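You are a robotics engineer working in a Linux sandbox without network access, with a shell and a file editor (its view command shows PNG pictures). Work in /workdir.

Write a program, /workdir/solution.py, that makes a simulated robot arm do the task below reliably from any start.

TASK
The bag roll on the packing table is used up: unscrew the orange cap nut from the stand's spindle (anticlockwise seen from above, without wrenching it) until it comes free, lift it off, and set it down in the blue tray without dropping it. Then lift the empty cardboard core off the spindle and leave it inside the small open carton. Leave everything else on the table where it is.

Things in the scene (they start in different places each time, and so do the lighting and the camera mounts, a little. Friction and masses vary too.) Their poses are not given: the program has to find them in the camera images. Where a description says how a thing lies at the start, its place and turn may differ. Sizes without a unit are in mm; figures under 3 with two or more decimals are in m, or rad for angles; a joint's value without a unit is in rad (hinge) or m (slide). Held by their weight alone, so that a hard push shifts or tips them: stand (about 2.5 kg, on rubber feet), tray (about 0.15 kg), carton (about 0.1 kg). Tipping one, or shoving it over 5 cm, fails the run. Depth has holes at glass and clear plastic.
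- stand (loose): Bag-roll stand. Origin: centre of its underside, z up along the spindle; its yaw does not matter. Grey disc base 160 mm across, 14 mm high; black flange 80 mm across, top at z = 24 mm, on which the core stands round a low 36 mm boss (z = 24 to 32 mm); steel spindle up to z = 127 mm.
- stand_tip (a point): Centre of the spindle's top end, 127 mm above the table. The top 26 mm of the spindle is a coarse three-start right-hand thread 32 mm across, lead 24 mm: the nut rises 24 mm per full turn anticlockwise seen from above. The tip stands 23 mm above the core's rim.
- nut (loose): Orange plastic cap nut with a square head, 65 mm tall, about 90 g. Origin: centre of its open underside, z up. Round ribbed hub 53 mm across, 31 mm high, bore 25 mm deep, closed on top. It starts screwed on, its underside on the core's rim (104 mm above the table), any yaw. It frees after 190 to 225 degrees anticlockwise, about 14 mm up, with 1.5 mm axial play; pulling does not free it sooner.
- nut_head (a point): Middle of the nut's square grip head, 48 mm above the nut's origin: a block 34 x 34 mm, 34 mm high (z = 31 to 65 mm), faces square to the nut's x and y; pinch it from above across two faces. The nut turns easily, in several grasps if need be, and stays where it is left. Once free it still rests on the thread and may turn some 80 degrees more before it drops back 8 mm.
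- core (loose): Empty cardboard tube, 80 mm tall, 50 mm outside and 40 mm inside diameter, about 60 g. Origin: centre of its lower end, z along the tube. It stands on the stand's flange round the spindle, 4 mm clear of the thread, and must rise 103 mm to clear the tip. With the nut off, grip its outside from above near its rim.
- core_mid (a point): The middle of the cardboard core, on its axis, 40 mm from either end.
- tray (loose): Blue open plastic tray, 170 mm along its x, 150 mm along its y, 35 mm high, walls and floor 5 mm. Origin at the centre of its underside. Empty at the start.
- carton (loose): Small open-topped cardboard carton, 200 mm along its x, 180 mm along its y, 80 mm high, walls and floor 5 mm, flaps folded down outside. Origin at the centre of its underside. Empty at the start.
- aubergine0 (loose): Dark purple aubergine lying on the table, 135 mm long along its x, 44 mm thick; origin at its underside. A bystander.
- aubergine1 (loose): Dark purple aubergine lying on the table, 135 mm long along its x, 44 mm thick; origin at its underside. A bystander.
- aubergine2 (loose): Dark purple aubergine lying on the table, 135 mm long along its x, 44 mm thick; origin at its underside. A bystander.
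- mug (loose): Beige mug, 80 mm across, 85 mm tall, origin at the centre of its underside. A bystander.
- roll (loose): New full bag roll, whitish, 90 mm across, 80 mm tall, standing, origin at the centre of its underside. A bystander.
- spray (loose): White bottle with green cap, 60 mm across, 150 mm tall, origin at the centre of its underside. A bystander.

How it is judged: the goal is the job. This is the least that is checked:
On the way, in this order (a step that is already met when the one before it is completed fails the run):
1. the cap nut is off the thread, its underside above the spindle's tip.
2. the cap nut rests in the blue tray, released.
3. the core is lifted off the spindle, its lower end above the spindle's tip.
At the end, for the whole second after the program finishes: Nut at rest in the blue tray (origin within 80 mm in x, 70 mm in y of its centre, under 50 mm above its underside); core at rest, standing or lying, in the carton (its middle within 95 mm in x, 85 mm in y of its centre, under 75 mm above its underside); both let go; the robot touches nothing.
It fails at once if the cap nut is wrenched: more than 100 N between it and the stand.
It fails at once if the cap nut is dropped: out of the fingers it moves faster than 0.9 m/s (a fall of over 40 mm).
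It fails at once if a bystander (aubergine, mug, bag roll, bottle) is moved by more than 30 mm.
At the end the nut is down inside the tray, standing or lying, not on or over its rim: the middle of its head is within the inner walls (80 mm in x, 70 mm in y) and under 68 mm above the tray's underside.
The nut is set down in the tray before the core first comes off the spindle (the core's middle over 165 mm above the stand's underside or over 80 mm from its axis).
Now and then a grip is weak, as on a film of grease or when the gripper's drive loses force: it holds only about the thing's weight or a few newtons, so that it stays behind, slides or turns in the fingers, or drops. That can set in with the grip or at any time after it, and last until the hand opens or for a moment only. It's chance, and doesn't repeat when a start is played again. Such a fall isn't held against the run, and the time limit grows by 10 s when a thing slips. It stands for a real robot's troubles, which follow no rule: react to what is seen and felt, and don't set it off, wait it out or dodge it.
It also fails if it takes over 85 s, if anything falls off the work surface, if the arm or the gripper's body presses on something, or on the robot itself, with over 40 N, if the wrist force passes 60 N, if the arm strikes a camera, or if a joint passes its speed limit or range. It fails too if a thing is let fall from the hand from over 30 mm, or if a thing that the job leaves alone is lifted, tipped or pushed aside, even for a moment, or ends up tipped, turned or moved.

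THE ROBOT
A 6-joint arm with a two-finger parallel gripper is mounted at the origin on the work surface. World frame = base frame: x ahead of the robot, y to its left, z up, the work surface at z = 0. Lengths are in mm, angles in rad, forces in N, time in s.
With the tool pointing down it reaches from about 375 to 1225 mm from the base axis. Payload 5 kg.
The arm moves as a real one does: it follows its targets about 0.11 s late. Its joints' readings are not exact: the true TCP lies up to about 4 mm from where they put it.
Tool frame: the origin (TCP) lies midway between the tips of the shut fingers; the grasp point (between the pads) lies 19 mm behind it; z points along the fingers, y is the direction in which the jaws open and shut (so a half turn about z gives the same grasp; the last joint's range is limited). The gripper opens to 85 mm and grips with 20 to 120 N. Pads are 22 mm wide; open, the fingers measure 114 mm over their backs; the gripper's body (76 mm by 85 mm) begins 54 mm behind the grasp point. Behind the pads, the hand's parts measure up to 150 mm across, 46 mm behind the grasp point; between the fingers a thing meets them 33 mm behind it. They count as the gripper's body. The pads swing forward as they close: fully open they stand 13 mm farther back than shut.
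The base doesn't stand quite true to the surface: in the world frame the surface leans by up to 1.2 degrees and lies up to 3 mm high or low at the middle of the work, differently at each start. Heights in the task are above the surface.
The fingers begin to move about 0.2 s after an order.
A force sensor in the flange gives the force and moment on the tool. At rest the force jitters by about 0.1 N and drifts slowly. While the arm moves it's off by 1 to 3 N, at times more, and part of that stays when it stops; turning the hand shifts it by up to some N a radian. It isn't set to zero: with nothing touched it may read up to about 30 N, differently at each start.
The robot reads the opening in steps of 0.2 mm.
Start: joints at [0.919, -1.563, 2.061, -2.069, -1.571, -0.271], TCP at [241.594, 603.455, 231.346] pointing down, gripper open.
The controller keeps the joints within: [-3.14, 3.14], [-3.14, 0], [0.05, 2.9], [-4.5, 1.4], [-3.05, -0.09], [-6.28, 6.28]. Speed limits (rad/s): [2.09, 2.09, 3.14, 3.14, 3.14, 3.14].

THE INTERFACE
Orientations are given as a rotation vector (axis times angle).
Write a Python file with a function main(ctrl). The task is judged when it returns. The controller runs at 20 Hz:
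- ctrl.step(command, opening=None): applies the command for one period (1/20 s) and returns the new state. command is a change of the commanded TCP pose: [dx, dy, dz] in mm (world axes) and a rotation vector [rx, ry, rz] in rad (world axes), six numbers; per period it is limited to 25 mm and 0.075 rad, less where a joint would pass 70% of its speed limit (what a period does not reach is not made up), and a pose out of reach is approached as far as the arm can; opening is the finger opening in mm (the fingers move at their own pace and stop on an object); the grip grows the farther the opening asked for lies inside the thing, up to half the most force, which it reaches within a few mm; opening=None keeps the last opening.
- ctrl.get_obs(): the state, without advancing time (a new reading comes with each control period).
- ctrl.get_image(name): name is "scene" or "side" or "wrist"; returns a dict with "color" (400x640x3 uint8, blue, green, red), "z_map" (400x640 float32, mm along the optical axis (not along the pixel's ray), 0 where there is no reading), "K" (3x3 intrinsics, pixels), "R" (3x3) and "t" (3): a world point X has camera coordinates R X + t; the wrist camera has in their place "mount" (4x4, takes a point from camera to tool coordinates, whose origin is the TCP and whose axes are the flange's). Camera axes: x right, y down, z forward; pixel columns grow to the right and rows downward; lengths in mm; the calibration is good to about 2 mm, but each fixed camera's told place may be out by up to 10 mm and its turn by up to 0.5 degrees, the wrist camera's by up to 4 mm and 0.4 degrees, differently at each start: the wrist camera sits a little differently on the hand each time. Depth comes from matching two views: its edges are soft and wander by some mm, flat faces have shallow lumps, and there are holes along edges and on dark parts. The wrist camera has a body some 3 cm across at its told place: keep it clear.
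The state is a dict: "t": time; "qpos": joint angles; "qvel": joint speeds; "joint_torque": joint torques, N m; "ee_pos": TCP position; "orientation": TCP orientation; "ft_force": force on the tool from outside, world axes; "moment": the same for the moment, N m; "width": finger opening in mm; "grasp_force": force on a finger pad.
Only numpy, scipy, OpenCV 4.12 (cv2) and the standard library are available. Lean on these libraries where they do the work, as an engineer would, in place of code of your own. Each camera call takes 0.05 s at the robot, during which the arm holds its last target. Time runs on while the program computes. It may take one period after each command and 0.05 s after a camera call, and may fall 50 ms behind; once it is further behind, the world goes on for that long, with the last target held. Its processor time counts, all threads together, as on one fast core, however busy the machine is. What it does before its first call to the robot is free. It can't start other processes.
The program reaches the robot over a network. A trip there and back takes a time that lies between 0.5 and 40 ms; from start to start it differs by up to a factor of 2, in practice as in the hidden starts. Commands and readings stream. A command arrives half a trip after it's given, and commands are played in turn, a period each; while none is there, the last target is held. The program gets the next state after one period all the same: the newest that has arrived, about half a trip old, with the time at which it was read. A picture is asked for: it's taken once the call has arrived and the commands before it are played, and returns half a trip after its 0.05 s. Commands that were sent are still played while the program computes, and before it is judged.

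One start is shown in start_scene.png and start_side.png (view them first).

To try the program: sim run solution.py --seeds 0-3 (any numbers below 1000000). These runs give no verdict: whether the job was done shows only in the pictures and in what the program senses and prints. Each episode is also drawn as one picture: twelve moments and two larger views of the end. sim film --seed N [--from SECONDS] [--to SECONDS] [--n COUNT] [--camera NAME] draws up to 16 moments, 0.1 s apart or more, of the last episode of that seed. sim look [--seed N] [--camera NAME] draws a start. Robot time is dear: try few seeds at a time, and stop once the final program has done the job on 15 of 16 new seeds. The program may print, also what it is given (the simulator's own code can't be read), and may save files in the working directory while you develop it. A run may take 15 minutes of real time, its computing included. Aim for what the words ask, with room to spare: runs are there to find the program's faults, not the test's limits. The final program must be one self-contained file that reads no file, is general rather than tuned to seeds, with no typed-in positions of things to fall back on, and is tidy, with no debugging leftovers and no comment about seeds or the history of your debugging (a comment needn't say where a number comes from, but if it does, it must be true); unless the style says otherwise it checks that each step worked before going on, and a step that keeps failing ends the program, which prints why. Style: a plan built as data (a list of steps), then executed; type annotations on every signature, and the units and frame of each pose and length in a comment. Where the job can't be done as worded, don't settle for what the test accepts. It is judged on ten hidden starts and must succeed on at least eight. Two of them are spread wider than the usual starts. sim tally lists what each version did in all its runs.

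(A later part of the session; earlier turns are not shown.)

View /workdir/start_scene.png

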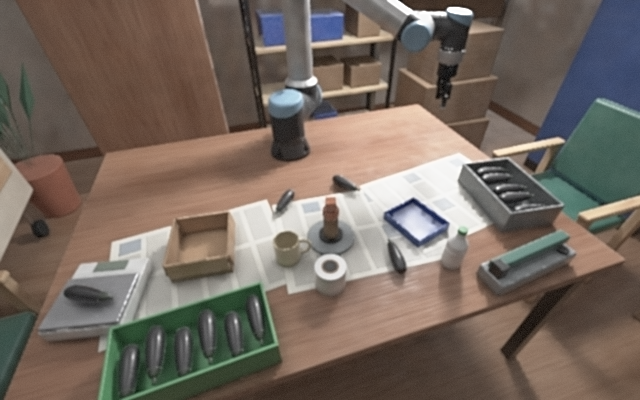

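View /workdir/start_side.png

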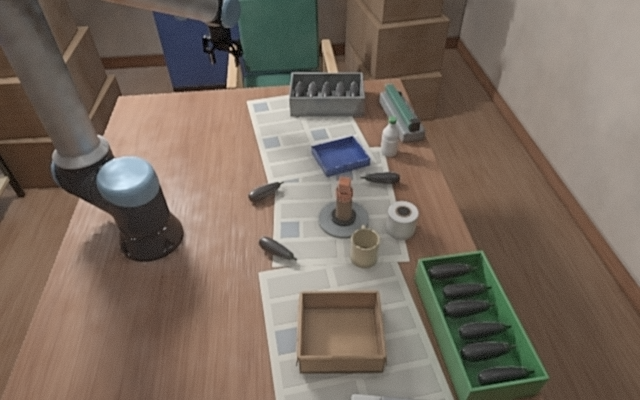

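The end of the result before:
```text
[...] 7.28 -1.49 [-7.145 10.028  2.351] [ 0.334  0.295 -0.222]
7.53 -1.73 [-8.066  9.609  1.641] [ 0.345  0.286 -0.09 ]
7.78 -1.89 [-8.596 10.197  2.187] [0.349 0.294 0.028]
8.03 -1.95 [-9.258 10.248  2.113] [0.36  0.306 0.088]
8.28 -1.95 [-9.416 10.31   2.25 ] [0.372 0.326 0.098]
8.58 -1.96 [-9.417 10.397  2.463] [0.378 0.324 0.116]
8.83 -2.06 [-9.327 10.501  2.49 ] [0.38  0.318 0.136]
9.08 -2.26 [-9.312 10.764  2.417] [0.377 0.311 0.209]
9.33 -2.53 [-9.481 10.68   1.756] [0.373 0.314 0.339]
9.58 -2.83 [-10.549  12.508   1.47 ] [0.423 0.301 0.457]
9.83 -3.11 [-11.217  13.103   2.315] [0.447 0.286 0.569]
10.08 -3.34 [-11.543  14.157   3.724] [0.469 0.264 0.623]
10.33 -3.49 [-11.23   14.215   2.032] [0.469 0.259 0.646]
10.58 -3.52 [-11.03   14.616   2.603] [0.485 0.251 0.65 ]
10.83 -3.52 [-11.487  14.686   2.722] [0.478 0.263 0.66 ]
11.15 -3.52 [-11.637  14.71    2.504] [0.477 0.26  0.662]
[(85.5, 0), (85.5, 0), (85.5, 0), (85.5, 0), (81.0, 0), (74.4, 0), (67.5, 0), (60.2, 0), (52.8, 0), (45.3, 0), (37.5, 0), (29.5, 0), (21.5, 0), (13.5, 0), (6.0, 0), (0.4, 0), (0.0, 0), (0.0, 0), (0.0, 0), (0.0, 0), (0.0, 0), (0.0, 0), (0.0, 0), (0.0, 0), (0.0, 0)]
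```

```bash
cd /workdir; cat > solution.py <<'E'
"""Unscrew the cap nut and set it in the tray, then move the empty core to the carton.

Units throughout: mm, rad, N, s. Frames:
  world  the robot's base frame, used only to talk to the controller;
  table  the world frame levelled on the work surface: z is the height above it and
         runs along the spindle;
  tool   origin at the TCP, z along the fingers, y across the jaws.
The tool always points down; its yaw is the heading of its x axis in the table frame.
The job is the list PLAN at the end of the file, which execute() carries out.
"""
from dataclasses import dataclass, field
from typing import Any, Callable, Iterator, Optional

import cv2
import numpy as np
from scipy.optimize import least_squares
from scipy.spatial.transform import Rotation

Array = np.ndarray

# The scene. Lengths in mm; heights in the table frame.
TIP_HEIGHT = 127.0              # top of the spindle
RIM_HEIGHT = 104.0              # top of the core on the stand
HEAD_SIDE = 34.0                # the nut's square head
BOX_FLOOR = 5.0                 # inner floor of tray and carton
LEAD = 24.0 / (2 * np.pi)       # mm the nut rises per rad
FREE_TURN = np.radians(245)     # rad: past where the nut frees, short of where it drops back
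EXTRA_TURN = np.radians(40)     # rad added when the thread still holds
EXTRA_TURNS = 2

# The motion.
PERIOD = 0.05                   # s
TRAVEL_HEIGHT = 235.0           # mm, TCP, table frame: a carried thing clears the bottle
INNER_REACH = 400.0             # mm from the base axis: paths bend round this circle
YAW_LIMIT = 4.8                 # rad, table frame: keeps the last joint in its range
SPEED, ACCEL = 400.0, 900.0     # mm/s, mm/s^2
YAW_SPEED, YAW_ACCEL = 1.3, 4.0  # rad/s, rad/s^2
OPEN = 85.0                     # mm between the pads
SQUEEZE = 8.0                   # mm the opening asked for lies inside a gripped thing
JAW_ROOM = 20.0                 # mm the jaws stand wider than a thing to take or leave it
GIVE = 0.02                     # mm the hand yields per period and N
FORCE_NOISE = 2.0               # N, not yielded to
TOUCH_FORCE = 4.0               # N, a thing has met the floor
BLOCK_FORCE = 10.0              # N, something is in the way
JAM_FORCE = 25.0                # N, the nut binds on the thread

# The map seen from above: x, y in the table frame, mm.
CELL = 4.0
MAP_REACH = 1100.0
MAP_CORNER = np.array([0.0, -MAP_REACH])

# Boxes round the hand, tool frame, mm: (half size in x, half size in y with the jaws
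# shut, share of the opening added to that, distance behind the TCP where it begins).
HAND_BOXES = ((13, 15, 0.5, 0), (20, 28, 0.5, 38), (40, 75, 0.0, 58), (85, 30, 0.0, 120))


class StepFailed(Exception):
    """A step did not have the effect it should; the message says why."""


@dataclass(frozen=True)
class Thing:
    """A thing to move, as a body of revolution. mm, own frame: origin at its middle."""
    name: str
    goal: str                   # name of the box it belongs in
    rings: tuple[tuple[float, float, float, float], ...]  # (r in, r out, z from, z to)
    length: float
    diameter: float
    top_width: float            # across the grip when it stands
    top_depth: float            # TCP below its top when it stands
    side_grip: float            # z of the grip when it lies


NUT = Thing("nut", "tray", ((16, 26, -32.5, -1.5), (0, 19, -7.5, 32.5)),
            length=65, diameter=53, top_width=HEAD_SIDE, top_depth=26, side_grip=-15)
CORE = Thing("core", "carton", ((20, 25, -40, 40),),
             length=80, diameter=50, top_width=50, top_depth=22, side_grip=0)


@dataclass
class Pose:
    """Where a thing is, table frame."""
    middle: Array               # mm
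    axis: Array                 # unit vector along its own z
    yaw: float = 0.0            # rad, heading of a face of the upright nut's head

    @property
    def upright(self) -> bool:
        return bool(self.axis[2] > 0.8)


@dataclass
class Box:
    """The tray or the carton, table frame."""
    centre: Array               # x, y, mm
    yaw: float                  # rad
    size: Array                 # outer length and width, mm

    def outside(self, points: Array) -> Array:
        """How far points (table frame, mm) lie outside the outline, mm; negative inside."""
        cos, sin = np.cos(self.yaw), np.sin(self.yaw)
        local = (points[..., :2] - self.centre) @ np.array([[cos, -sin], [sin, cos]])
        return (np.abs(local) - self.size / 2).max(axis=-1)


# ---------------------------------------------------------------- geometry

def transform(rotation: Array, shift: Array) -> Array:
    """4x4 transform from a 3x3 rotation and a shift in mm."""
    return np.block([[rotation, np.reshape(shift, (3, 1))], [np.zeros((1, 3)), 1.0]])


def apply(matrix: Array, points: Array) -> Array:
    """Points (mm) taken through a 4x4 transform."""
    return points @ matrix[:3, :3].T + matrix[:3, 3]


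def pointing_down(yaw: float) -> Array:
    """Rotation tool -> table at a yaw in rad."""
    return Rotation.from_euler("xz", [np.pi, yaw]).as_matrix()


def flat_distance(points: Array, spot: Array) -> Array:
    """Distance in x and y, mm, of points from a spot in the same frame."""
    return np.linalg.norm(points[..., :2] - spot[:2], axis=-1)


def like_yaws(yaw: float, spacing: float, room: float = 0.0) -> Array:
    """The tool yaws yaw + k * spacing that leave room to turn anticlockwise (all rad)."""
    return np.arange((yaw + YAW_LIMIT) % spacing - YAW_LIMIT, YAW_LIMIT - room, spacing)


def surface_distance(thing: Thing, pose: Pose, points: Array) -> Array:
    """Signed distance, mm, of points (table frame, mm) from the thing's surface."""
    along = (points - pose.middle) @ pose.axis
    radius = np.linalg.norm(points - pose.middle - along[..., None] * pose.axis, axis=-1)
    distances = []
    for inner, outer, low, high in thing.rings:
        dr, dz = np.maximum(inner - radius, radius - outer), np.maximum(low - along, along - high)
        distances.append(np.where((dr > 0) & (dz > 0), np.hypot(dr, dz), np.maximum(dr, dz)))
    return np.min(distances, axis=0)


def lowest_height(thing: Thing, pose: Pose) -> float:
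    """Height of the thing's lowest point, mm, table frame."""
    up, flat = pose.axis[2], np.hypot(*pose.axis[:2])
    return pose.middle[2] + min(z * up - ring[1] * flat for ring in thing.rings for z in ring[2:])


def hand_clearance(obstacles: Array, tcp: Array, yaw: float, opening: float) -> float:
    """Sideways room, mm, of the hand on its way down to tcp (table frame, mm, rad)."""
    local = (obstacles - tcp) @ pointing_down(yaw)
    room = np.full(len(local), np.inf)
    for half_x, half_y, share, behind in HAND_BOXES:
        gap = (np.abs(local[:, :2]) - [half_x, half_y + share * opening]).max(axis=1)
        room = np.where(-local[:, 2] > behind, np.minimum(room, gap), room)
    strays = 5                  # so many points may be depth errors
    return float(np.partition(room, strays)[strays]) if len(room) > strays else np.inf


# ---------------------------------------------------------------- vision

@dataclass
class View:
    """One picture, pixel by pixel."""
    points: Array               # mm, table frame
    depth: Array                # mm along the optical axis, 0 without a reading
    hsv: Array

    @property
    def height(self) -> Array:
        """mm, table frame."""
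        return self.points[..., 2]

    @property
    def valid(self) -> Array:
        """Pixels with a depth that lie in front of the robot, within the map."""
        radius = flat_distance(self.points, np.zeros(2))
        return (self.depth > 0) & (self.points[..., 0] > 0) & (radius > 250) & (radius < MAP_REACH)

    def warm(self, saturation: int) -> Array:
        """Orange and brown pixels."""
        hue = self.hsv[..., 0]
        return ((hue < 22) | (hue > 172)) & (self.hsv[..., 1] > saturation)

    def blue(self) -> Array:
        return cv2.inRange(self.hsv, (105, 90, 20), (130, 255, 255)) > 0

    def between(self, low: float, high: float) -> Array:
        """Pixels between two heights (mm, table frame)."""
        return self.valid & (self.height > low) & (self.height < high)

    def obstacles(self) -> Array:
        """Points (mm, table frame) on what stands on the table, without smeared edges."""
        jump = cv2.morphologyEx(self.depth, cv2.MORPH_GRADIENT, np.ones((3, 3), np.uint8))
        return self.points[self.between(10, 200) & (jump < 0.03 * self.depth)]


def make_view(image: dict, camera: Array) -> View:
    """View from a picture and the transform camera -> table (mm)."""
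    depth, k = image["z_map"], image["K"]
    row, column = np.indices(depth.shape)
    rays = np.dstack([(column - k[0, 2]) / k[0, 0], (row - k[1, 2]) / k[1, 1], np.ones(depth.shape)])
    return View(apply(camera, rays * depth[..., None]), depth,
                cv2.cvtColor(image["color"], cv2.COLOR_BGR2HSV))


def fit_surface(view: View) -> Array:
    """The work surface as (a, b, c) of z = a x + b y + c, mm, in the view's frame."""
    points = view.points[view.valid][::15]
    design = np.c_[points[:, :2], np.ones(len(points))]
    plane = np.zeros(3)
    for tolerance in (40, 20, 10, 6, 4, 3, 3):      # mm
        near = np.abs(points[:, 2] - design @ plane) < tolerance
        if near.sum() < 200:
            raise StepFailed("the work surface is not to be seen")
        plane = np.linalg.lstsq(design[near], points[near, 2], rcond=None)[0]
    return plane


def surface_frame(plane: Array) -> Array:
    """Transform (mm) from the frame levelled on a plane to the frame it was fitted in."""
    lean = Rotation.from_rotvec([plane[1], -plane[0], 0.0])
    return transform(lean.as_matrix(), np.array([0.0, 0.0, plane[2]]))


def fixed_views(ctrl: Any) -> list[View]:
    """The fixed cameras' views, each levelled on the surface as it sees it."""
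    views = []
    for image in [ctrl.get_image(name) for name in ("scene", "side")]:
        view = make_view(image, np.linalg.inv(transform(image["R"], image["t"])))
        view.points = apply(np.linalg.inv(surface_frame(fit_surface(view))), view.points)
        views.append(view)
    return views


def top_map(clouds: list[Array]) -> Array:
    """Map (rows x, columns y) that is 1 under the points (mm, table frame)."""
    grid = np.zeros((int(MAP_REACH / CELL), int(2 * MAP_REACH / CELL)), np.float32)
    rows, columns = ((np.vstack(clouds)[:, :2] - MAP_CORNER) / CELL).astype(int).T
    grid[rows, columns] = 1
    return cv2.morphologyEx(grid, cv2.MORPH_CLOSE, np.ones((3, 3), np.uint8))


def map_peak(score: Array) -> tuple[float, Array]:
    """A map's highest value and its x, y (mm, table frame)."""
    _, value, _, (column, row) = cv2.minMaxLoc(score)
    return value, MAP_CORNER + (np.array([row, column]) + 0.5) * CELL


def find_clump(clouds: list[Array]) -> Optional[Array]:
    """x, y (mm, table frame) of the densest patch of points as wide as the nut, if any."""
    cells = round(NUT.diameter / CELL)
    cover, spot = map_peak(cv2.blur(top_map(clouds), (cells, cells)))
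    return spot if cover > 0.1 else None


def find_box(name: str, clouds: list[Array], size: Array, rim_only: bool) -> Box:
    """Match a rectangle of a size (mm), or just its rim, to points (mm, table frame)."""
    grid = top_map(clouds)
    layers = [(56, -0.5), (24, 0.0), (4, 1.0)]      # (mm added to the size, weight)
    if rim_only:
        layers += [(-20, 0.0), (-56, -0.5)]
    matches = []
    for degrees in range(0, 180, 5):
        pattern = np.zeros((81, 81), np.float32)
        for margin, weight in layers:
            corners = cv2.boxPoints(((40, 40), tuple((size + margin) / CELL), degrees))
            cv2.fillConvexPoly(pattern, np.int32(corners[:, ::-1] * 16), weight, shift=4)
        score, centre = map_peak(cv2.filter2D(grid, -1, pattern / np.count_nonzero(pattern > 0)))
        matches.append((score, Box(centre, np.radians(degrees), size)))
    score, box = max(matches, key=lambda match: match[0])
    if score < 0.35:
        raise StepFailed(f"the {name} is not to be seen")
    return box


def find_head(view: View, spot: Array, height: float) -> Pose:
    """The upright nut, from its square top near a spot and height (mm, table frame)."""
    near = view.between(height - 25, height + 25) & (flat_distance(view.points, spot) < 50)
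    if near.sum() < 300:
        raise StepFailed("the nut's head is not to be seen")
    rough = np.percentile(view.height[near], 85)
    top = np.median(view.height[near & (np.abs(view.height - rough) < 5)])
    face = (near & (np.abs(view.height - top) < 3)).astype(np.uint8)
    _, labels, stats, _ = cv2.connectedComponentsWithStats(face)
    flat = view.points[labels == 1 + stats[1:, cv2.CC_STAT_AREA].argmax()][:, :2]
    centre, sides, _ = cv2.minAreaRect(flat.astype(np.float32))
    if np.abs(np.array(sides) - HEAD_SIDE).max() > 7:
        raise StepFailed(f"the nut's head seems {sides[0]:.0f} by {sides[1]:.0f} mm")
    corners = np.sum(((flat - centre) @ [1, 1j]) ** 4)     # a square repeats every quarter turn
    return Pose(np.r_[centre, top - NUT.length / 2], np.array([0.0, 0.0, 1.0]),
                np.angle(-corners) / 4)


def fit_thing(thing: Thing, points: Array) -> tuple[float, Pose]:
    """Fit the thing to points (mm, table frame): the share of them on it, and its pose."""
    points = points[::max(1, len(points) // 300)]

    def as_pose(values: Array) -> Pose:
        return Pose(values[:3], values[3:] / np.linalg.norm(values[3:]))

    def misfit(values: Array) -> Array:
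        return np.r_[surface_distance(thing, as_pose(values), points), np.linalg.norm(values[3:]) - 1]

    top = np.percentile(points[:, 2], 95)
    spot = points[:, :2].mean(axis=0)
    guesses = [np.r_[spot, top - thing.length / 2, 0, 0, up] for up in (1, -1)]
    guesses += [np.r_[spot, top - thing.diameter / 2, np.cos(heading), np.sin(heading), 0]
                for heading in np.arange(6) * np.pi / 3]
    fits = [least_squares(misfit, guess, loss="soft_l1", x_scale=[30, 30, 30, 1, 1, 1], max_nfev=20)
            for guess in guesses]
    best = min(fits, key=lambda fit: fit.cost)
    pose = as_pose(best.x)
    if thing is CORE and pose.axis[2] < 0:          # both its ends are alike
        pose.axis = -pose.axis
    return float(np.mean(np.abs(best.fun) < 3)), pose


# ---------------------------------------------------------------- the arm

class Arm:
    """The robot, commanded and read in the table frame."""

    def __init__(self, ctrl: Any) -> None:
        self.ctrl = ctrl
        self.state = ctrl.get_obs()
        self.table = np.eye(4)                  # table -> world, mm
        self.camera_shift = np.zeros(3)         # correction of the wrist camera, mm, tool frame
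        self.fixed_bias = np.zeros(3)           # of the force sensor, N, table frame
        self.turning_bias = np.zeros(3)         # of the force sensor, N, tool frame
        self.sent = self.measured()             # commanded pose, tool -> world, mm
        self.position = self.sent[:3, 3].copy()                 # commanded TCP, mm, table frame
        self.yaw = np.arctan2(self.sent[1, 0], self.sent[0, 0])  # commanded, rad, not wrapped

    def measured(self) -> Array:
        """Transform tool -> table (mm) as the joints read."""
        rotation = Rotation.from_rotvec(self.state["orientation"]).as_matrix()
        return np.linalg.inv(self.table) @ transform(rotation, self.state["ee_pos"])

    def force(self) -> Array:
        """Force on the tool, N, table frame."""
        return (self.table[:3, :3].T @ self.state["ft_force"] - self.fixed_bias
                - self.measured()[:3, :3] @ self.turning_bias)

    def give(self) -> Array:
        """The shift for one period (mm, table frame) that eases the force on the tool."""
        force = self.force()
        return np.clip(GIVE * (force - np.clip(force, -FORCE_NOISE, FORCE_NOISE)), -0.4, 0.4)

    def command(self, position: Array, yaw: float, opening: Optional[float] = None) -> None:
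        """One period towards a TCP position (mm) and yaw (rad), table frame; opening in mm."""
        target = self.table @ transform(pointing_down(yaw), position)
        turn = Rotation.from_matrix(target[:3, :3] @ self.sent[:3, :3].T).as_rotvec()
        self.state = self.ctrl.step(np.r_[target[:3, 3] - self.sent[:3, 3], turn], opening)
        self.sent, self.position, self.yaw = target, np.array(position, float), yaw

    def hold(self, seconds: float, opening: Optional[float] = None) -> Array:
        """Stand still (opening in mm); returns the mean force, N, table frame."""
        forces = []
        for _ in range(round(seconds / PERIOD)):
            self.command(self.position, self.yaw, opening)
            forces.append(self.force())
        return np.mean(forces, axis=0)

    def tare(self) -> None:
        self.fixed_bias = self.fixed_bias + self.hold(0.15)

    def path(self, goal: Array, yaw: float, speed: float = SPEED,
             yaw_speed: float = YAW_SPEED) -> Iterator[tuple[Array, float]]:
        """Position (mm) and yaw (rad), table frame, for each period of a smooth move."""
        start, start_yaw = self.position, self.yaw
        length, turn = np.linalg.norm(goal - start), abs(yaw - start_yaw)
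        ramps = max(length / ACCEL, turn / YAW_ACCEL)       # s^2
        cruise = max(length / speed, turn / yaw_speed, np.sqrt(ramps), PERIOD)      # s
        pace = np.convolve(np.ones(int(np.ceil(cruise / PERIOD))),
                           np.ones(1 + int(ramps / cruise / PERIOD)))
        inner = min(INNER_REACH, np.hypot(*start[:2]), np.hypot(*goal[:2]))
        for share in np.cumsum(pace) / pace.sum():
            position = start + share * (goal - start)
            position[:2] *= max(1.0, inner / np.hypot(*position[:2]))
            yield position, start_yaw + share * (yaw - start_yaw)

    def move(self, goal: Array, yaw: float, watch: Optional[Callable[[], None]] = None) -> None:
        """Move through free space to goal (mm) and yaw (rad), table frame, and come to rest."""
        for _ in range(2):
            for position, heading in self.path(goal, yaw):
                self.command(position, heading)
                if watch:
                    watch()
            self.hold(0.3)
            actual = self.measured()
            lag = Rotation.from_matrix(actual[:3, :3] @ pointing_down(yaw).T).as_rotvec()
            if np.linalg.norm(actual[:3, 3] - goal) < 1.5 and np.linalg.norm(lag) < 0.02:
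                return
            # The controller does not make up what it cut short: go on from where it got to.
            self.sent, self.position, self.yaw = self.table @ actual, actual[:3, 3], yaw + lag[2]
        raise StepFailed(f"the arm does not reach {np.round(goal)}")

    def hover(self, spot: Array) -> None:
        """Rise to the travel height, then go over a spot (x, y, mm, table frame)."""
        if self.position[2] < TRAVEL_HEIGHT - 1:
            for position, yaw in self.path(np.r_[self.position[:2], TRAVEL_HEIGHT], self.yaw):
                self.command(position, yaw)
        self.move(np.r_[spot[:2], TRAVEL_HEIGHT], self.yaw)

    def feel_to(self, height: float, speed: float, limit: float,
                watch: Optional[Callable[[], None]] = None) -> bool:
        """Go up or down to a height (mm, table frame) at a speed (mm/s), yielding sideways.

        Stops and returns False where the resistance passes the limit (N).
        """
        direction = np.sign(height - self.position[2])
        for position, yaw in self.path(np.r_[self.position[:2], height], self.yaw, speed):
            self.command(np.r_[(self.position + self.give())[:2], position[2]], yaw)
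            if -direction * self.force()[2] > limit:
                self.command(np.r_[self.position[:2], self.measured()[2, 3]], yaw)
                return False
            if watch:
                watch()
        return True

    def set_fingers(self, opening: float) -> None:
        """Ask for an opening (mm) and wait until the fingers stand still."""
        self.hold(0.3, opening)
        for _ in range(15):
            before = self.state["width"]
            for _ in range(2):
                self.command(self.position + self.give(), self.yaw)
            if abs(self.state["width"] - before) < 0.3:
                return

    def look(self) -> View:
        """The wrist camera's view; the arm must be at rest."""
        image = self.ctrl.get_image("wrist")
        return make_view(image, self.measured() @ transform(np.eye(3), self.camera_shift)
                         @ image["mount"])


# ---------------------------------------------------------------- what the steps share

@dataclass
class Job:
    """What is known so far. Table frame, mm."""
    arm: Arm
    first_views: list[View] = field(default_factory=list)
    boxes: dict[str, Box] = field(default_factory=dict)
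    spindle: Optional[Array] = None     # x, y of its axis
    seated_height: float = 0.0          # of the nut's middle, fully screwed on
    last_spot: dict[Thing, Array] = field(default_factory=dict)  # x, y where last seen or felt
    poses: dict[Thing, Pose] = field(default_factory=dict)       # as last seen
    delivered: set[Thing] = field(default_factory=set)
    grip_width: float = 0.0             # of the thing in the hand
    hang: float = 0.0                   # how far that thing reaches below the TCP

    def on_spindle(self, thing: Thing) -> bool:
        pose = self.poses[thing]
        return pose.upright and bool(flat_distance(pose.middle, self.spindle) < 12)

    def turn_left(self) -> float:
        """How far the nut has yet to be turned, rad, going by the height it was seen at."""
        risen = self.poses[NUT].middle[2] - self.seated_height
        return float(np.clip(FREE_TURN - risen / LEAD, 0, FREE_TURN)) if self.on_spindle(NUT) else 0.0

    def check_held(self, thing: Thing) -> None:
        if self.arm.state["width"] < self.grip_width - SQUEEZE + 2:
            raise StepFailed(f"the {thing} slipped out of the fingers")
        self.last_spot[thing] = self.arm.measured()[:2, 3]


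def sight(job: Job, thing: Thing, spot: Array) -> Optional[Pose]:
    """Look for the thing from above a spot (x, y, mm, table frame)."""
    job.arm.hover(spot)
    view = job.arm.look()
    glare = view.hsv[..., 2] > 240
    mask = view.between(12, 200) & (view.warm(25) | glare) & (flat_distance(view.points, spot) < 180)
    mask &= np.abs(job.boxes["carton"].outside(view.points)) > 13
    if thing is NUT:
        mask &= (view.height > RIM_HEIGHT + 3) | (flat_distance(view.points, job.spindle) > 35)
    else:
        mask &= surface_distance(NUT, job.poses[NUT], view.points) > 5
    count, labels = cv2.connectedComponents(mask.astype(np.uint8))
    fits = []
    for label in np.flatnonzero(np.bincount(labels[mask], minlength=count) > 600):
        points = view.points[labels == label]
        if min(cv2.minAreaRect(points[:, :2].astype(np.float32))[1]) > 0.6 * thing.diameter:
            fits.append(fit_thing(thing, points))
    share, pose = max(fits, key=lambda fit: fit[0], default=(0.0, None))
    if share < 0.7:
        return None
    if thing is NUT and pose.upright:
        return find_head(view, pose.middle, pose.middle[2] + NUT.length / 2)
    return pose


def find_fallen(job: Job, thing: Thing) -> Optional[Array]:
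    """x, y (mm, table frame) where the fixed cameras see something that was not there at first."""
    clouds = []
    for first, view in zip(job.first_views, fixed_views(job.arm.ctrl)):
        points = view.points[view.between(15, 130) & view.warm(35) & (first.depth - view.depth > 15)]
        if thing is CORE:
            points = points[flat_distance(points, job.poses[NUT].middle) > 50]
        clouds.append(points)
    return find_clump(clouds)


def clearest_yaw(arm: Arm, obstacles: Array, tcp: Array, yaws: Array, opening: float) -> float:
    """Of the yaws (rad), a near one with room for the hand at tcp (table frame; lengths in mm)."""
    obstacles = obstacles[(flat_distance(obstacles, tcp) < 130) & (obstacles[:, 2] > tcp[2])]
    room = np.array([hand_clearance(obstacles, tcp, yaw, opening) for yaw in yaws])
    best = np.argmax(np.minimum(room, 25) - np.abs(yaws - arm.yaw))
    if room[best] < -3:
        raise StepFailed("there is no room for the hand")
    return float(yaws[best])


def turn_nut(job: Job, angle: float) -> None:
    """Turn the gripped nut anticlockwise by an angle (rad), rising with the thread."""
    arm = job.arm
    eased = np.zeros(3)         # mm, table frame
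    for position, yaw in arm.path(arm.position + [0, 0, LEAD * angle], arm.yaw + angle, yaw_speed=0.9):
        eased += arm.give()
        arm.command(position + eased, yaw)
        job.check_held(NUT)
        if np.linalg.norm(arm.force()) > JAM_FORCE:
            raise StepFailed("the nut binds")
        if arm.state["width"] > job.grip_width + 4:
            raise StepFailed("the nut turned in the fingers")
    arm.hold(0.15)


# ---------------------------------------------------------------- the steps

def survey(job: Job) -> None:
    """Find the stand, the tray and the carton with the fixed cameras."""
    views = job.first_views = fixed_views(job.arm.ctrl)
    job.spindle = find_clump([v.points[v.between(RIM_HEIGHT + 6, 180) & v.warm(55)] for v in views])
    if job.spindle is None:
        raise StepFailed("the nut is not to be seen")
    blue = [v.points[v.between(-10, 45) & v.blue()] for v in views]
    brown = [v.points[v.between(45, 95) & v.warm(55)] for v in views]
    job.boxes = {"tray": find_box("tray", blue, np.array([170.0, 150.0]), rim_only=False),
                 "carton": find_box("carton", brown, np.array([200.0, 180.0]), rim_only=True)}


def calibrate(job: Job) -> None:
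    """Measure the spindle and the surface from two views half a turn apart.

    The errors of the wrist camera and the force sensor that turn with the hand cancel in
    the mean of the two readings, and half their difference measures them.
    """
    arm = job.arm
    middles, planes, forces = [], [], []
    for yaw in (arm.yaw, arm.yaw - np.copysign(np.pi, arm.yaw)):
        arm.move(np.r_[job.spindle, TRAVEL_HEIGHT], yaw)
        forces.append(arm.hold(0.15))
        view = arm.look()
        middles.append(find_head(view, job.spindle, RIM_HEIGHT + NUT.length).middle)
        planes.append(fit_surface(view))
    level = surface_frame(np.mean(planes, axis=0))
    middle = apply(np.linalg.inv(level), np.mean(middles, axis=0))
    if np.linalg.norm(middles[0] - middles[1]) > 20 or abs(middle[2] - RIM_HEIGHT - NUT.length / 2) > 8:
        raise StepFailed("the two views of the nut do not fit the stand")
    to_tool = pointing_down(arm.yaw).T
    arm.camera_shift = to_tool @ (middles[0] - middles[1]) / 2
    arm.turning_bias = to_tool @ (forces[1] - forces[0]) / 2
    arm.fixed_bias = np.mean(forces, axis=0)
    arm.table, arm.position = level, apply(np.linalg.inv(level), arm.position)
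    job.spindle, job.seated_height = middle[:2], middle[2]
    job.last_spot = {NUT: job.spindle, CORE: job.spindle}


def locate(job: Job, thing: Thing) -> None:
    """Find the thing where it last was or, if it has fallen, wherever it came to rest."""
    arm = job.arm
    arm.hover(arm.position)
    arm.hold(PERIOD, OPEN)
    pose = sight(job, thing, job.last_spot[thing])
    if pose is None and (spot := find_fallen(job, thing)) is not None:
        pose = sight(job, thing, spot)
    if pose is None:
        raise StepFailed(f"the {thing} is not to be seen")
    job.poses[thing], job.last_spot[thing] = pose, pose.middle[:2]
    inside = job.boxes[thing.goal].outside(pose.middle) < -15
    if inside and lowest_height(thing, pose) < BOX_FLOOR + 10 and pose.axis[2] > -0.8:
        job.delivered.add(thing)


def grip(job: Job, thing: Thing) -> None:
    """Take the thing from above: by its top if it stands, across its body if it lies."""
    arm, pose = job.arm, job.poses[thing]
    if pose.axis[2] < -0.8:
        raise StepFailed(f"the {thing} stands on its head")
    if pose.upright:
        width = thing.top_width
        tcp = pose.middle + pose.axis * (thing.length / 2 - thing.top_depth)    # mm, table frame
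        if flat_distance(tcp, job.spindle) < 4:
            tcp[:2] = job.spindle
        yaws = (like_yaws(pose.yaw, np.pi / 2, job.turn_left() + EXTRA_TURNS * EXTRA_TURN)
                if thing is NUT else like_yaws(arm.yaw, np.pi / 8))
    else:
        width = thing.diameter
        tcp = pose.middle + pose.axis * thing.side_grip - [0, 0, 15]
        yaws = like_yaws(np.arctan2(pose.axis[1], pose.axis[0]), np.pi)
    around = arm.look().obstacles()[::3]
    around = around[(surface_distance(thing, pose, around) > 8) & (flat_distance(around, tcp) > width / 2)]
    yaw = clearest_yaw(arm, around, tcp, yaws, width + JAW_ROOM)

    arm.hold(PERIOD, width + JAW_ROOM)
    arm.move(np.r_[tcp[:2], TRAVEL_HEIGHT], yaw)
    arm.tare()
    if not (arm.feel_to(tcp[2] + 50, 150, BLOCK_FORCE) and arm.feel_to(tcp[2], 45, BLOCK_FORCE)):
        raise StepFailed(f"the hand met something on its way down to the {thing}")
    job.grip_width, job.hang = width, tcp[2] - lowest_height(thing, pose)
    arm.set_fingers(width - SQUEEZE)
    if abs(arm.state["width"] - width) > 4:
        raise StepFailed(f"the fingers shut to {arm.state['width']:.0f} mm, not {width:.0f} mm")


def unscrew(job: Job, thing: Thing) -> None:
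    """Turn the nut until a gentle pull shows that the thread has let go of it."""
    if not job.on_spindle(thing):
        return
    arm = job.arm
    for angle in [job.turn_left()] + [EXTRA_TURN] * EXTRA_TURNS:
        turn_nut(job, angle)
        height = arm.position[2]        # mm, table frame
        if arm.feel_to(height + 5, 7, BLOCK_FORCE):
            return
        arm.feel_to(height, 10, BLOCK_FORCE)
    raise StepFailed("the thread still holds the nut")


def lift(job: Job, thing: Thing) -> None:
    """Raise the thing along the spindle's direction to the travel height."""
    if not job.arm.feel_to(TRAVEL_HEIGHT, 70, BLOCK_FORCE, lambda: job.check_held(thing)):
        raise StepFailed(f"the {thing} caught on something")


def carry(job: Job, thing: Thing) -> None:
    """Bring the thing over the middle of its box, the hand turned so that it fits in."""
    arm, centre = job.arm, job.boxes[thing.goal].centre
    around = np.vstack([view.obstacles() for view in job.first_views])
    yaw = clearest_yaw(arm, around, np.r_[centre, BOX_FLOOR + job.hang],
                       like_yaws(arm.yaw, np.pi / 8), job.grip_width + JAW_ROOM)
    arm.move(np.r_[centre, TRAVEL_HEIGHT], yaw, lambda: job.check_held(thing))


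def set_down(job: Job, thing: Thing) -> None:
    """Lower the thing until it meets the floor of its box, and let go."""
    arm = job.arm
    floor = BOX_FLOOR + job.hang        # mm, table frame: the TCP when the thing stands
    if not arm.feel_to(floor + 25, 150, BLOCK_FORCE, lambda: job.check_held(thing)):
        raise StepFailed(f"the {thing} met something above the {thing.goal}")
    arm.hold(0.2)
    arm.tare()
    arm.feel_to(floor - 8, 8, TOUCH_FORCE, lambda: job.check_held(thing))
    let_go(job)


def let_go(job: Job) -> None:
    if job.grip_width:
        job.arm.set_fingers(job.grip_width + JAW_ROOM)
        job.grip_width = 0.0


def confirm(job: Job, thing: Thing) -> None:
    """Withdraw the hand and see that the thing is down in its box."""
    locate(job, thing)
    if thing not in job.delivered:
        raise StepFailed(f"the {thing} is not down in the {thing.goal}")


# ---------------------------------------------------------------- the plan

@dataclass(frozen=True)
class Step:
    name: str
    action: Callable[..., None]         # raises StepFailed unless it worked
    thing: Optional[Thing] = None       # handed to the action; once it is delivered, skipped
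    retry_from: Optional[str] = None    # the step to go back to, if not this one
    tries: int = 3


PLAN = [
    Step("survey the table", survey),
    Step("measure the spindle", calibrate),
    Step("find the nut", locate, NUT),
    Step("grip the nut", grip, NUT, "find the nut"),
    Step("unscrew the nut", unscrew, NUT, "find the nut"),
    Step("lift the nut", lift, NUT, "find the nut"),
    Step("carry the nut", carry, NUT, "find the nut"),
    Step("set the nut down", set_down, NUT, "find the nut"),
    Step("check the nut", confirm, NUT, "grip the nut"),
    Step("find the core", locate, CORE),
    Step("grip the core", grip, CORE, "find the core"),
    Step("lift the core", lift, CORE, "find the core"),
    Step("carry the core", carry, CORE, "find the core"),
    Step("set the core down", set_down, CORE, "find the core"),
    Step("check the core", confirm, CORE, "grip the core"),
]


def execute(plan: list[Step], job: Job) -> None:
    """Run the steps in turn, going back after a failure, until done or out of tries."""
    names = [step.name for step in plan]
    failures = dict.fromkeys(names, 0)
    index = 0
    while index < len(plan):
        step = plan[index]
        try:
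            if step.thing is None:
                step.action(job)
            elif step.thing not in job.delivered:
                step.action(job, step.thing)
            index += 1
        except StepFailed as failure:
            failures[step.name] += 1
            print(f"{job.arm.state['t']:.1f} s: could not {step.name}: {failure}")
            if failures[step.name] == step.tries:
                print(f"Stopped: '{step.name}' failed {step.tries} times.")
                return
            let_go(job)
            index = names.index(step.retry_from or step.name)
    print("Done: the nut is in the tray and the core is in the carton.")


def main(ctrl: Any) -> None:
    execute(PLAN, Job(Arm(ctrl)))
E
cat > devtail.py <<'E'

# ---- development wrapper
import pickle, dataclasses
np.set_printoptions(precision=2,suppress=True,linewidth=170)
class Proxy:
    def __init__(s,c): s.c=c;s.log=[];s.ims=[];s.name='';s.n=0;s.o=None;s.count={}
    def get_obs(s): s.o=s.c.get_obs();return s.o
    def get_image(s,n):
        im=s.c.get_image(n);a=s.job.arm;s.ims.append((n,s.name,im,s.o,a.table,a.camera_shift));return im
    def step(s,cmd,op=None):
        s.n+=1
        op=FAULT(s,op)
        s.o=s.c.step(cmd,op);a=s.job.arm
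        s.log.append((s.name,s.o['t'],a.position.copy(),a.yaw,a.measured()[:3,3],a.force(),a.state['width'],a.state['grasp_force']));return s.o
def FAULT(s,op): return op
_fit=fit_thing
def fit_thing(t,p):
    r=_fit(t,p);print('     fit',t.name,len(p),'%.2f'%r[0],r[1].middle,r[1].axis);return r
def main(ctrl):
    P=Proxy(ctrl);job=P.job=Job(Arm(P))
    def wrap(st):
        def f(*a):
            P.name=st.name;P.n=0;P.count[st.name]=P.count.get(st.name,0)+1;i=len(P.log)
            try: st.action(*a)
            finally:
                L=P.log[i:]
                if L and st.action not in(calibrate,): print('  %5.1f %-18s'%(P.o['t'],st.name),job.arm.position,'yaw %.2f'%job.arm.yaw,'F',np.abs([l[5] for l in L]).max(0),'w %.1f g %.0f hang %.1f'%(P.o['width'],P.o['grasp_force'],job.hang))
        return dataclasses.replace(st,action=f)
    try: execute([wrap(s) for s in PLAN],job)
    finally:
        k='%08d'%int(abs(P.ims[0][2]['t'][0])*1e4);print(k)
        pickle.dump((P.log,P.ims),open(f'/workdir/data/r_{k}.pkl','wb'))
E
cat solution.py devtail.py > dev.py; time sim run dev.py --seeds 0-1
```

```text
seed 0: ran (52.66 s, 1.18 s of it while the program computed)
  peaks (forces smoothed over 0.04 s; joint_speed as a share of its limit): {'wrist_N': 23.57, 'joint_speed': 0.44}
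  printed:
         fit nut 6324 0.96 [ 586.33 -268.82  135.8 ] [-0.03 -0.01  1.  ]
         fit nut 2843 0.61 [ 689.56 -160.7    47.3 ] [ 0.05 -0.06 -1.  ]
        8.2 find the nut       [ 586.64 -270.81  235.  ] yaw -1.95 F [0.74 1.55 1.38] w 85.0 g 0 hang 0.0
       11.6 grip the nut       [ 586.63 -270.81  142.19] yaw -2.28 F [2.28 1.5  4.38] w 33.1 g 59 hang 39.0
       17.5 unscrew the nut    [ 586.7  -270.81  163.44] yaw 1.99 F [3.15 1.87 3.93] w 33.1 g 59 hang 39.0
       18.6 lift the nut       [ 586.7  -270.81  235.  ] yaw 1.99 F [1.15 1.3  3.35] w 33.1 g 59 hang 39.0
       20.7 carry the nut      [546. 278. 235.] yaw 1.99 F [1.66 2.86 3.83] w 33.1 g 59 hang 39.0
       26.2 set the nut down   [546.   278.    43.99] yaw 1.99 F [13.92  3.62 27.55] w 53.9 g 0 hang 39.0
         fit nut 3028 0.98 [546.69 275.6   37.88] [0.01 0.01 1.  ]
       27.8 check the nut      [545.92 277.99 235.  ] yaw 1.99 F [2.89 1.39 2.59] w 79.5 g 0 hang 39.0
         fit core 2883 0.80 [ 587.08 -272.17   63.76] [ 0. -0.  1.]
       30.5 find the core      [ 586.64 -270.81  235.  ] yaw 1.99 F [1.41 2.35 2.39] w 85.0 g 0 hang 39.0
       33.7 grip the core      [ 586.61 -270.81   82.04] yaw 1.99 F [2.86 1.67 9.34] w 48.2 g 60 hang 58.1
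       36.0 lift the core      [ 586.6  -270.81  235.  ] yaw 1.99 F [2.22 1.27 7.15] w 48.2 g 62 hang 58.1
       37.6 carry the core     [478.  66. 235.] yaw 1.99 F [1.81 3.35 2.01] w 48.2 g 62 hang 58.1
       42.8 set the core down  [478.   66.   63.5] yaw 1.99 F [ 4.95  1.28 15.37] w 69.9 g 0 hang 58.1
         fit core 844 0.98 [339.13 145.72  46.05] [-0.01  0.32  0.95]
         fit core 3355 0.95 [478.19  65.07  44.53] [ 0.01 -0.    1.  ]
       44.4 check the core     [477.95  66.01 235.  ] yaw 1.99 F [0.93 2.94 1.78] w 85.0 g 0 hang 58.1
    44.4 s: could not check the core: the Thing(name='core', goal='carton', rings=((20, 25, -40, 40),), length=80, diameter=50, top_width=50, top_depth=22, side_grip=0) is not down in the carton
       48.8 grip the core      [339.01 151.4   63.13] yaw 2.39 F [2.16 2.87 1.45] w 42.0 g 0 hang 62.9
    48.8 s: could not grip the core: the fingers shut to 42 mm, not 50 mm
         fit core 1462 0.70 [341.68 165.2   27.34] [0.12 0.91 0.41]
         fit core 4423 0.96 [473.48  67.54  45.28] [-0.02 -0.05  1.  ]
       51.1 find the core      [339.13 145.72 235.  ] yaw 2.39 F [0.95 1.27 1.83] w 85.0 g 0 hang 62.9
    Done: the nut is in the tray and the core is in the carton.
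    01192562
seed 1: ran (44.91 s, 0.87 s of it while the program computed)
  peaks (forces smoothed over 0.04 s; joint_speed as a share of its limit): {'wrist_N': 37.45, 'joint_speed': 0.43}
  printed:
         fit nut 6352 0.95 [488.3  415.83 135.63] [-0.01 -0.    1.  ]
        6.6 find the nut       [488.26 414.16 235.  ] yaw -1.95 F [1.34 0.95 1.34] w 85.0 g 0 hang 0.0
       10.0 grip the nut       [488.25 414.16 142.07] yaw -2.34 F [2.31 1.61 3.65] w 33.1 g 59 hang 39.0
       15.9 unscrew the nut    [488.25 414.17 163.38] yaw 1.93 F [1.54 2.37 3.47] w 33.1 g 60 hang 39.0
       17.0 lift the nut       [488.25 414.17 235.  ] yaw 1.93 F [0.91 1.28 2.68] w 33.1 g 60 hang 39.0
       19.3 carry the nut      [ 438. -194.  235.] yaw 1.93 F [1.7  3.21 3.48] w 33.1 g 60 hang 39.0
       24.9 set the nut down   [ 438.   -194.     42.44] yaw 1.93 F [ 9.21 10.93 31.27] w 53.9 g 0 hang 39.0
         fit nut 2840 0.97 [ 438.03 -195.94   36.06] [0.   0.02 1.  ]
       26.6 check the nut      [ 437.94 -193.94  235.  ] yaw 1.93 F [1.23 0.82 1.75] w 79.5 g 0 hang 39.0
         fit core 2729 0.83 [488.44 412.23  63.22] [0.02 0.   1.  ]
       29.4 find the core      [488.26 414.16 235.  ] yaw 1.93 F [2.48 2.29 2.16] w 85.0 g 0 hang 39.0
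       32.6 grip the core      [488.23 414.16  81.44] yaw 1.93 F [2.76 1.69 8.31] w 47.5 g 61 hang 58.4
       34.9 lift the core      [488.23 414.16 235.  ] yaw 1.93 F [1.32 1.28 5.52] w 47.5 g 62 hang 58.4
       36.3 carry the core     [434. 130. 235.] yaw 1.93 F [2.35 3.03 1.66] w 47.5 g 62 hang 58.4
       41.8 set the core down  [434.   130.01  61.97] yaw 1.93 F [20.02  2.39 40.69] w 69.9 g 0 hang 58.4
         fit core 3360 0.93 [433.71 128.57  43.19] [0.01 0.01 1.  ]
       43.4 check the core     [433.97 130.01 235.  ] yaw 1.93 F [1.34 1.47 2.7 ] w 85.0 g 0 hang 58.4
    Done: the nut is in the tray and the core is in the carton.
    01443238
seed 0 drawn, picture: /workdir/pics/film_12_0.png
seed 1 drawn, picture: /workdir/pics/film_12_1.png
2 run

real	0m50.364s
user	0m0.020s
sys	0m0.011s
```

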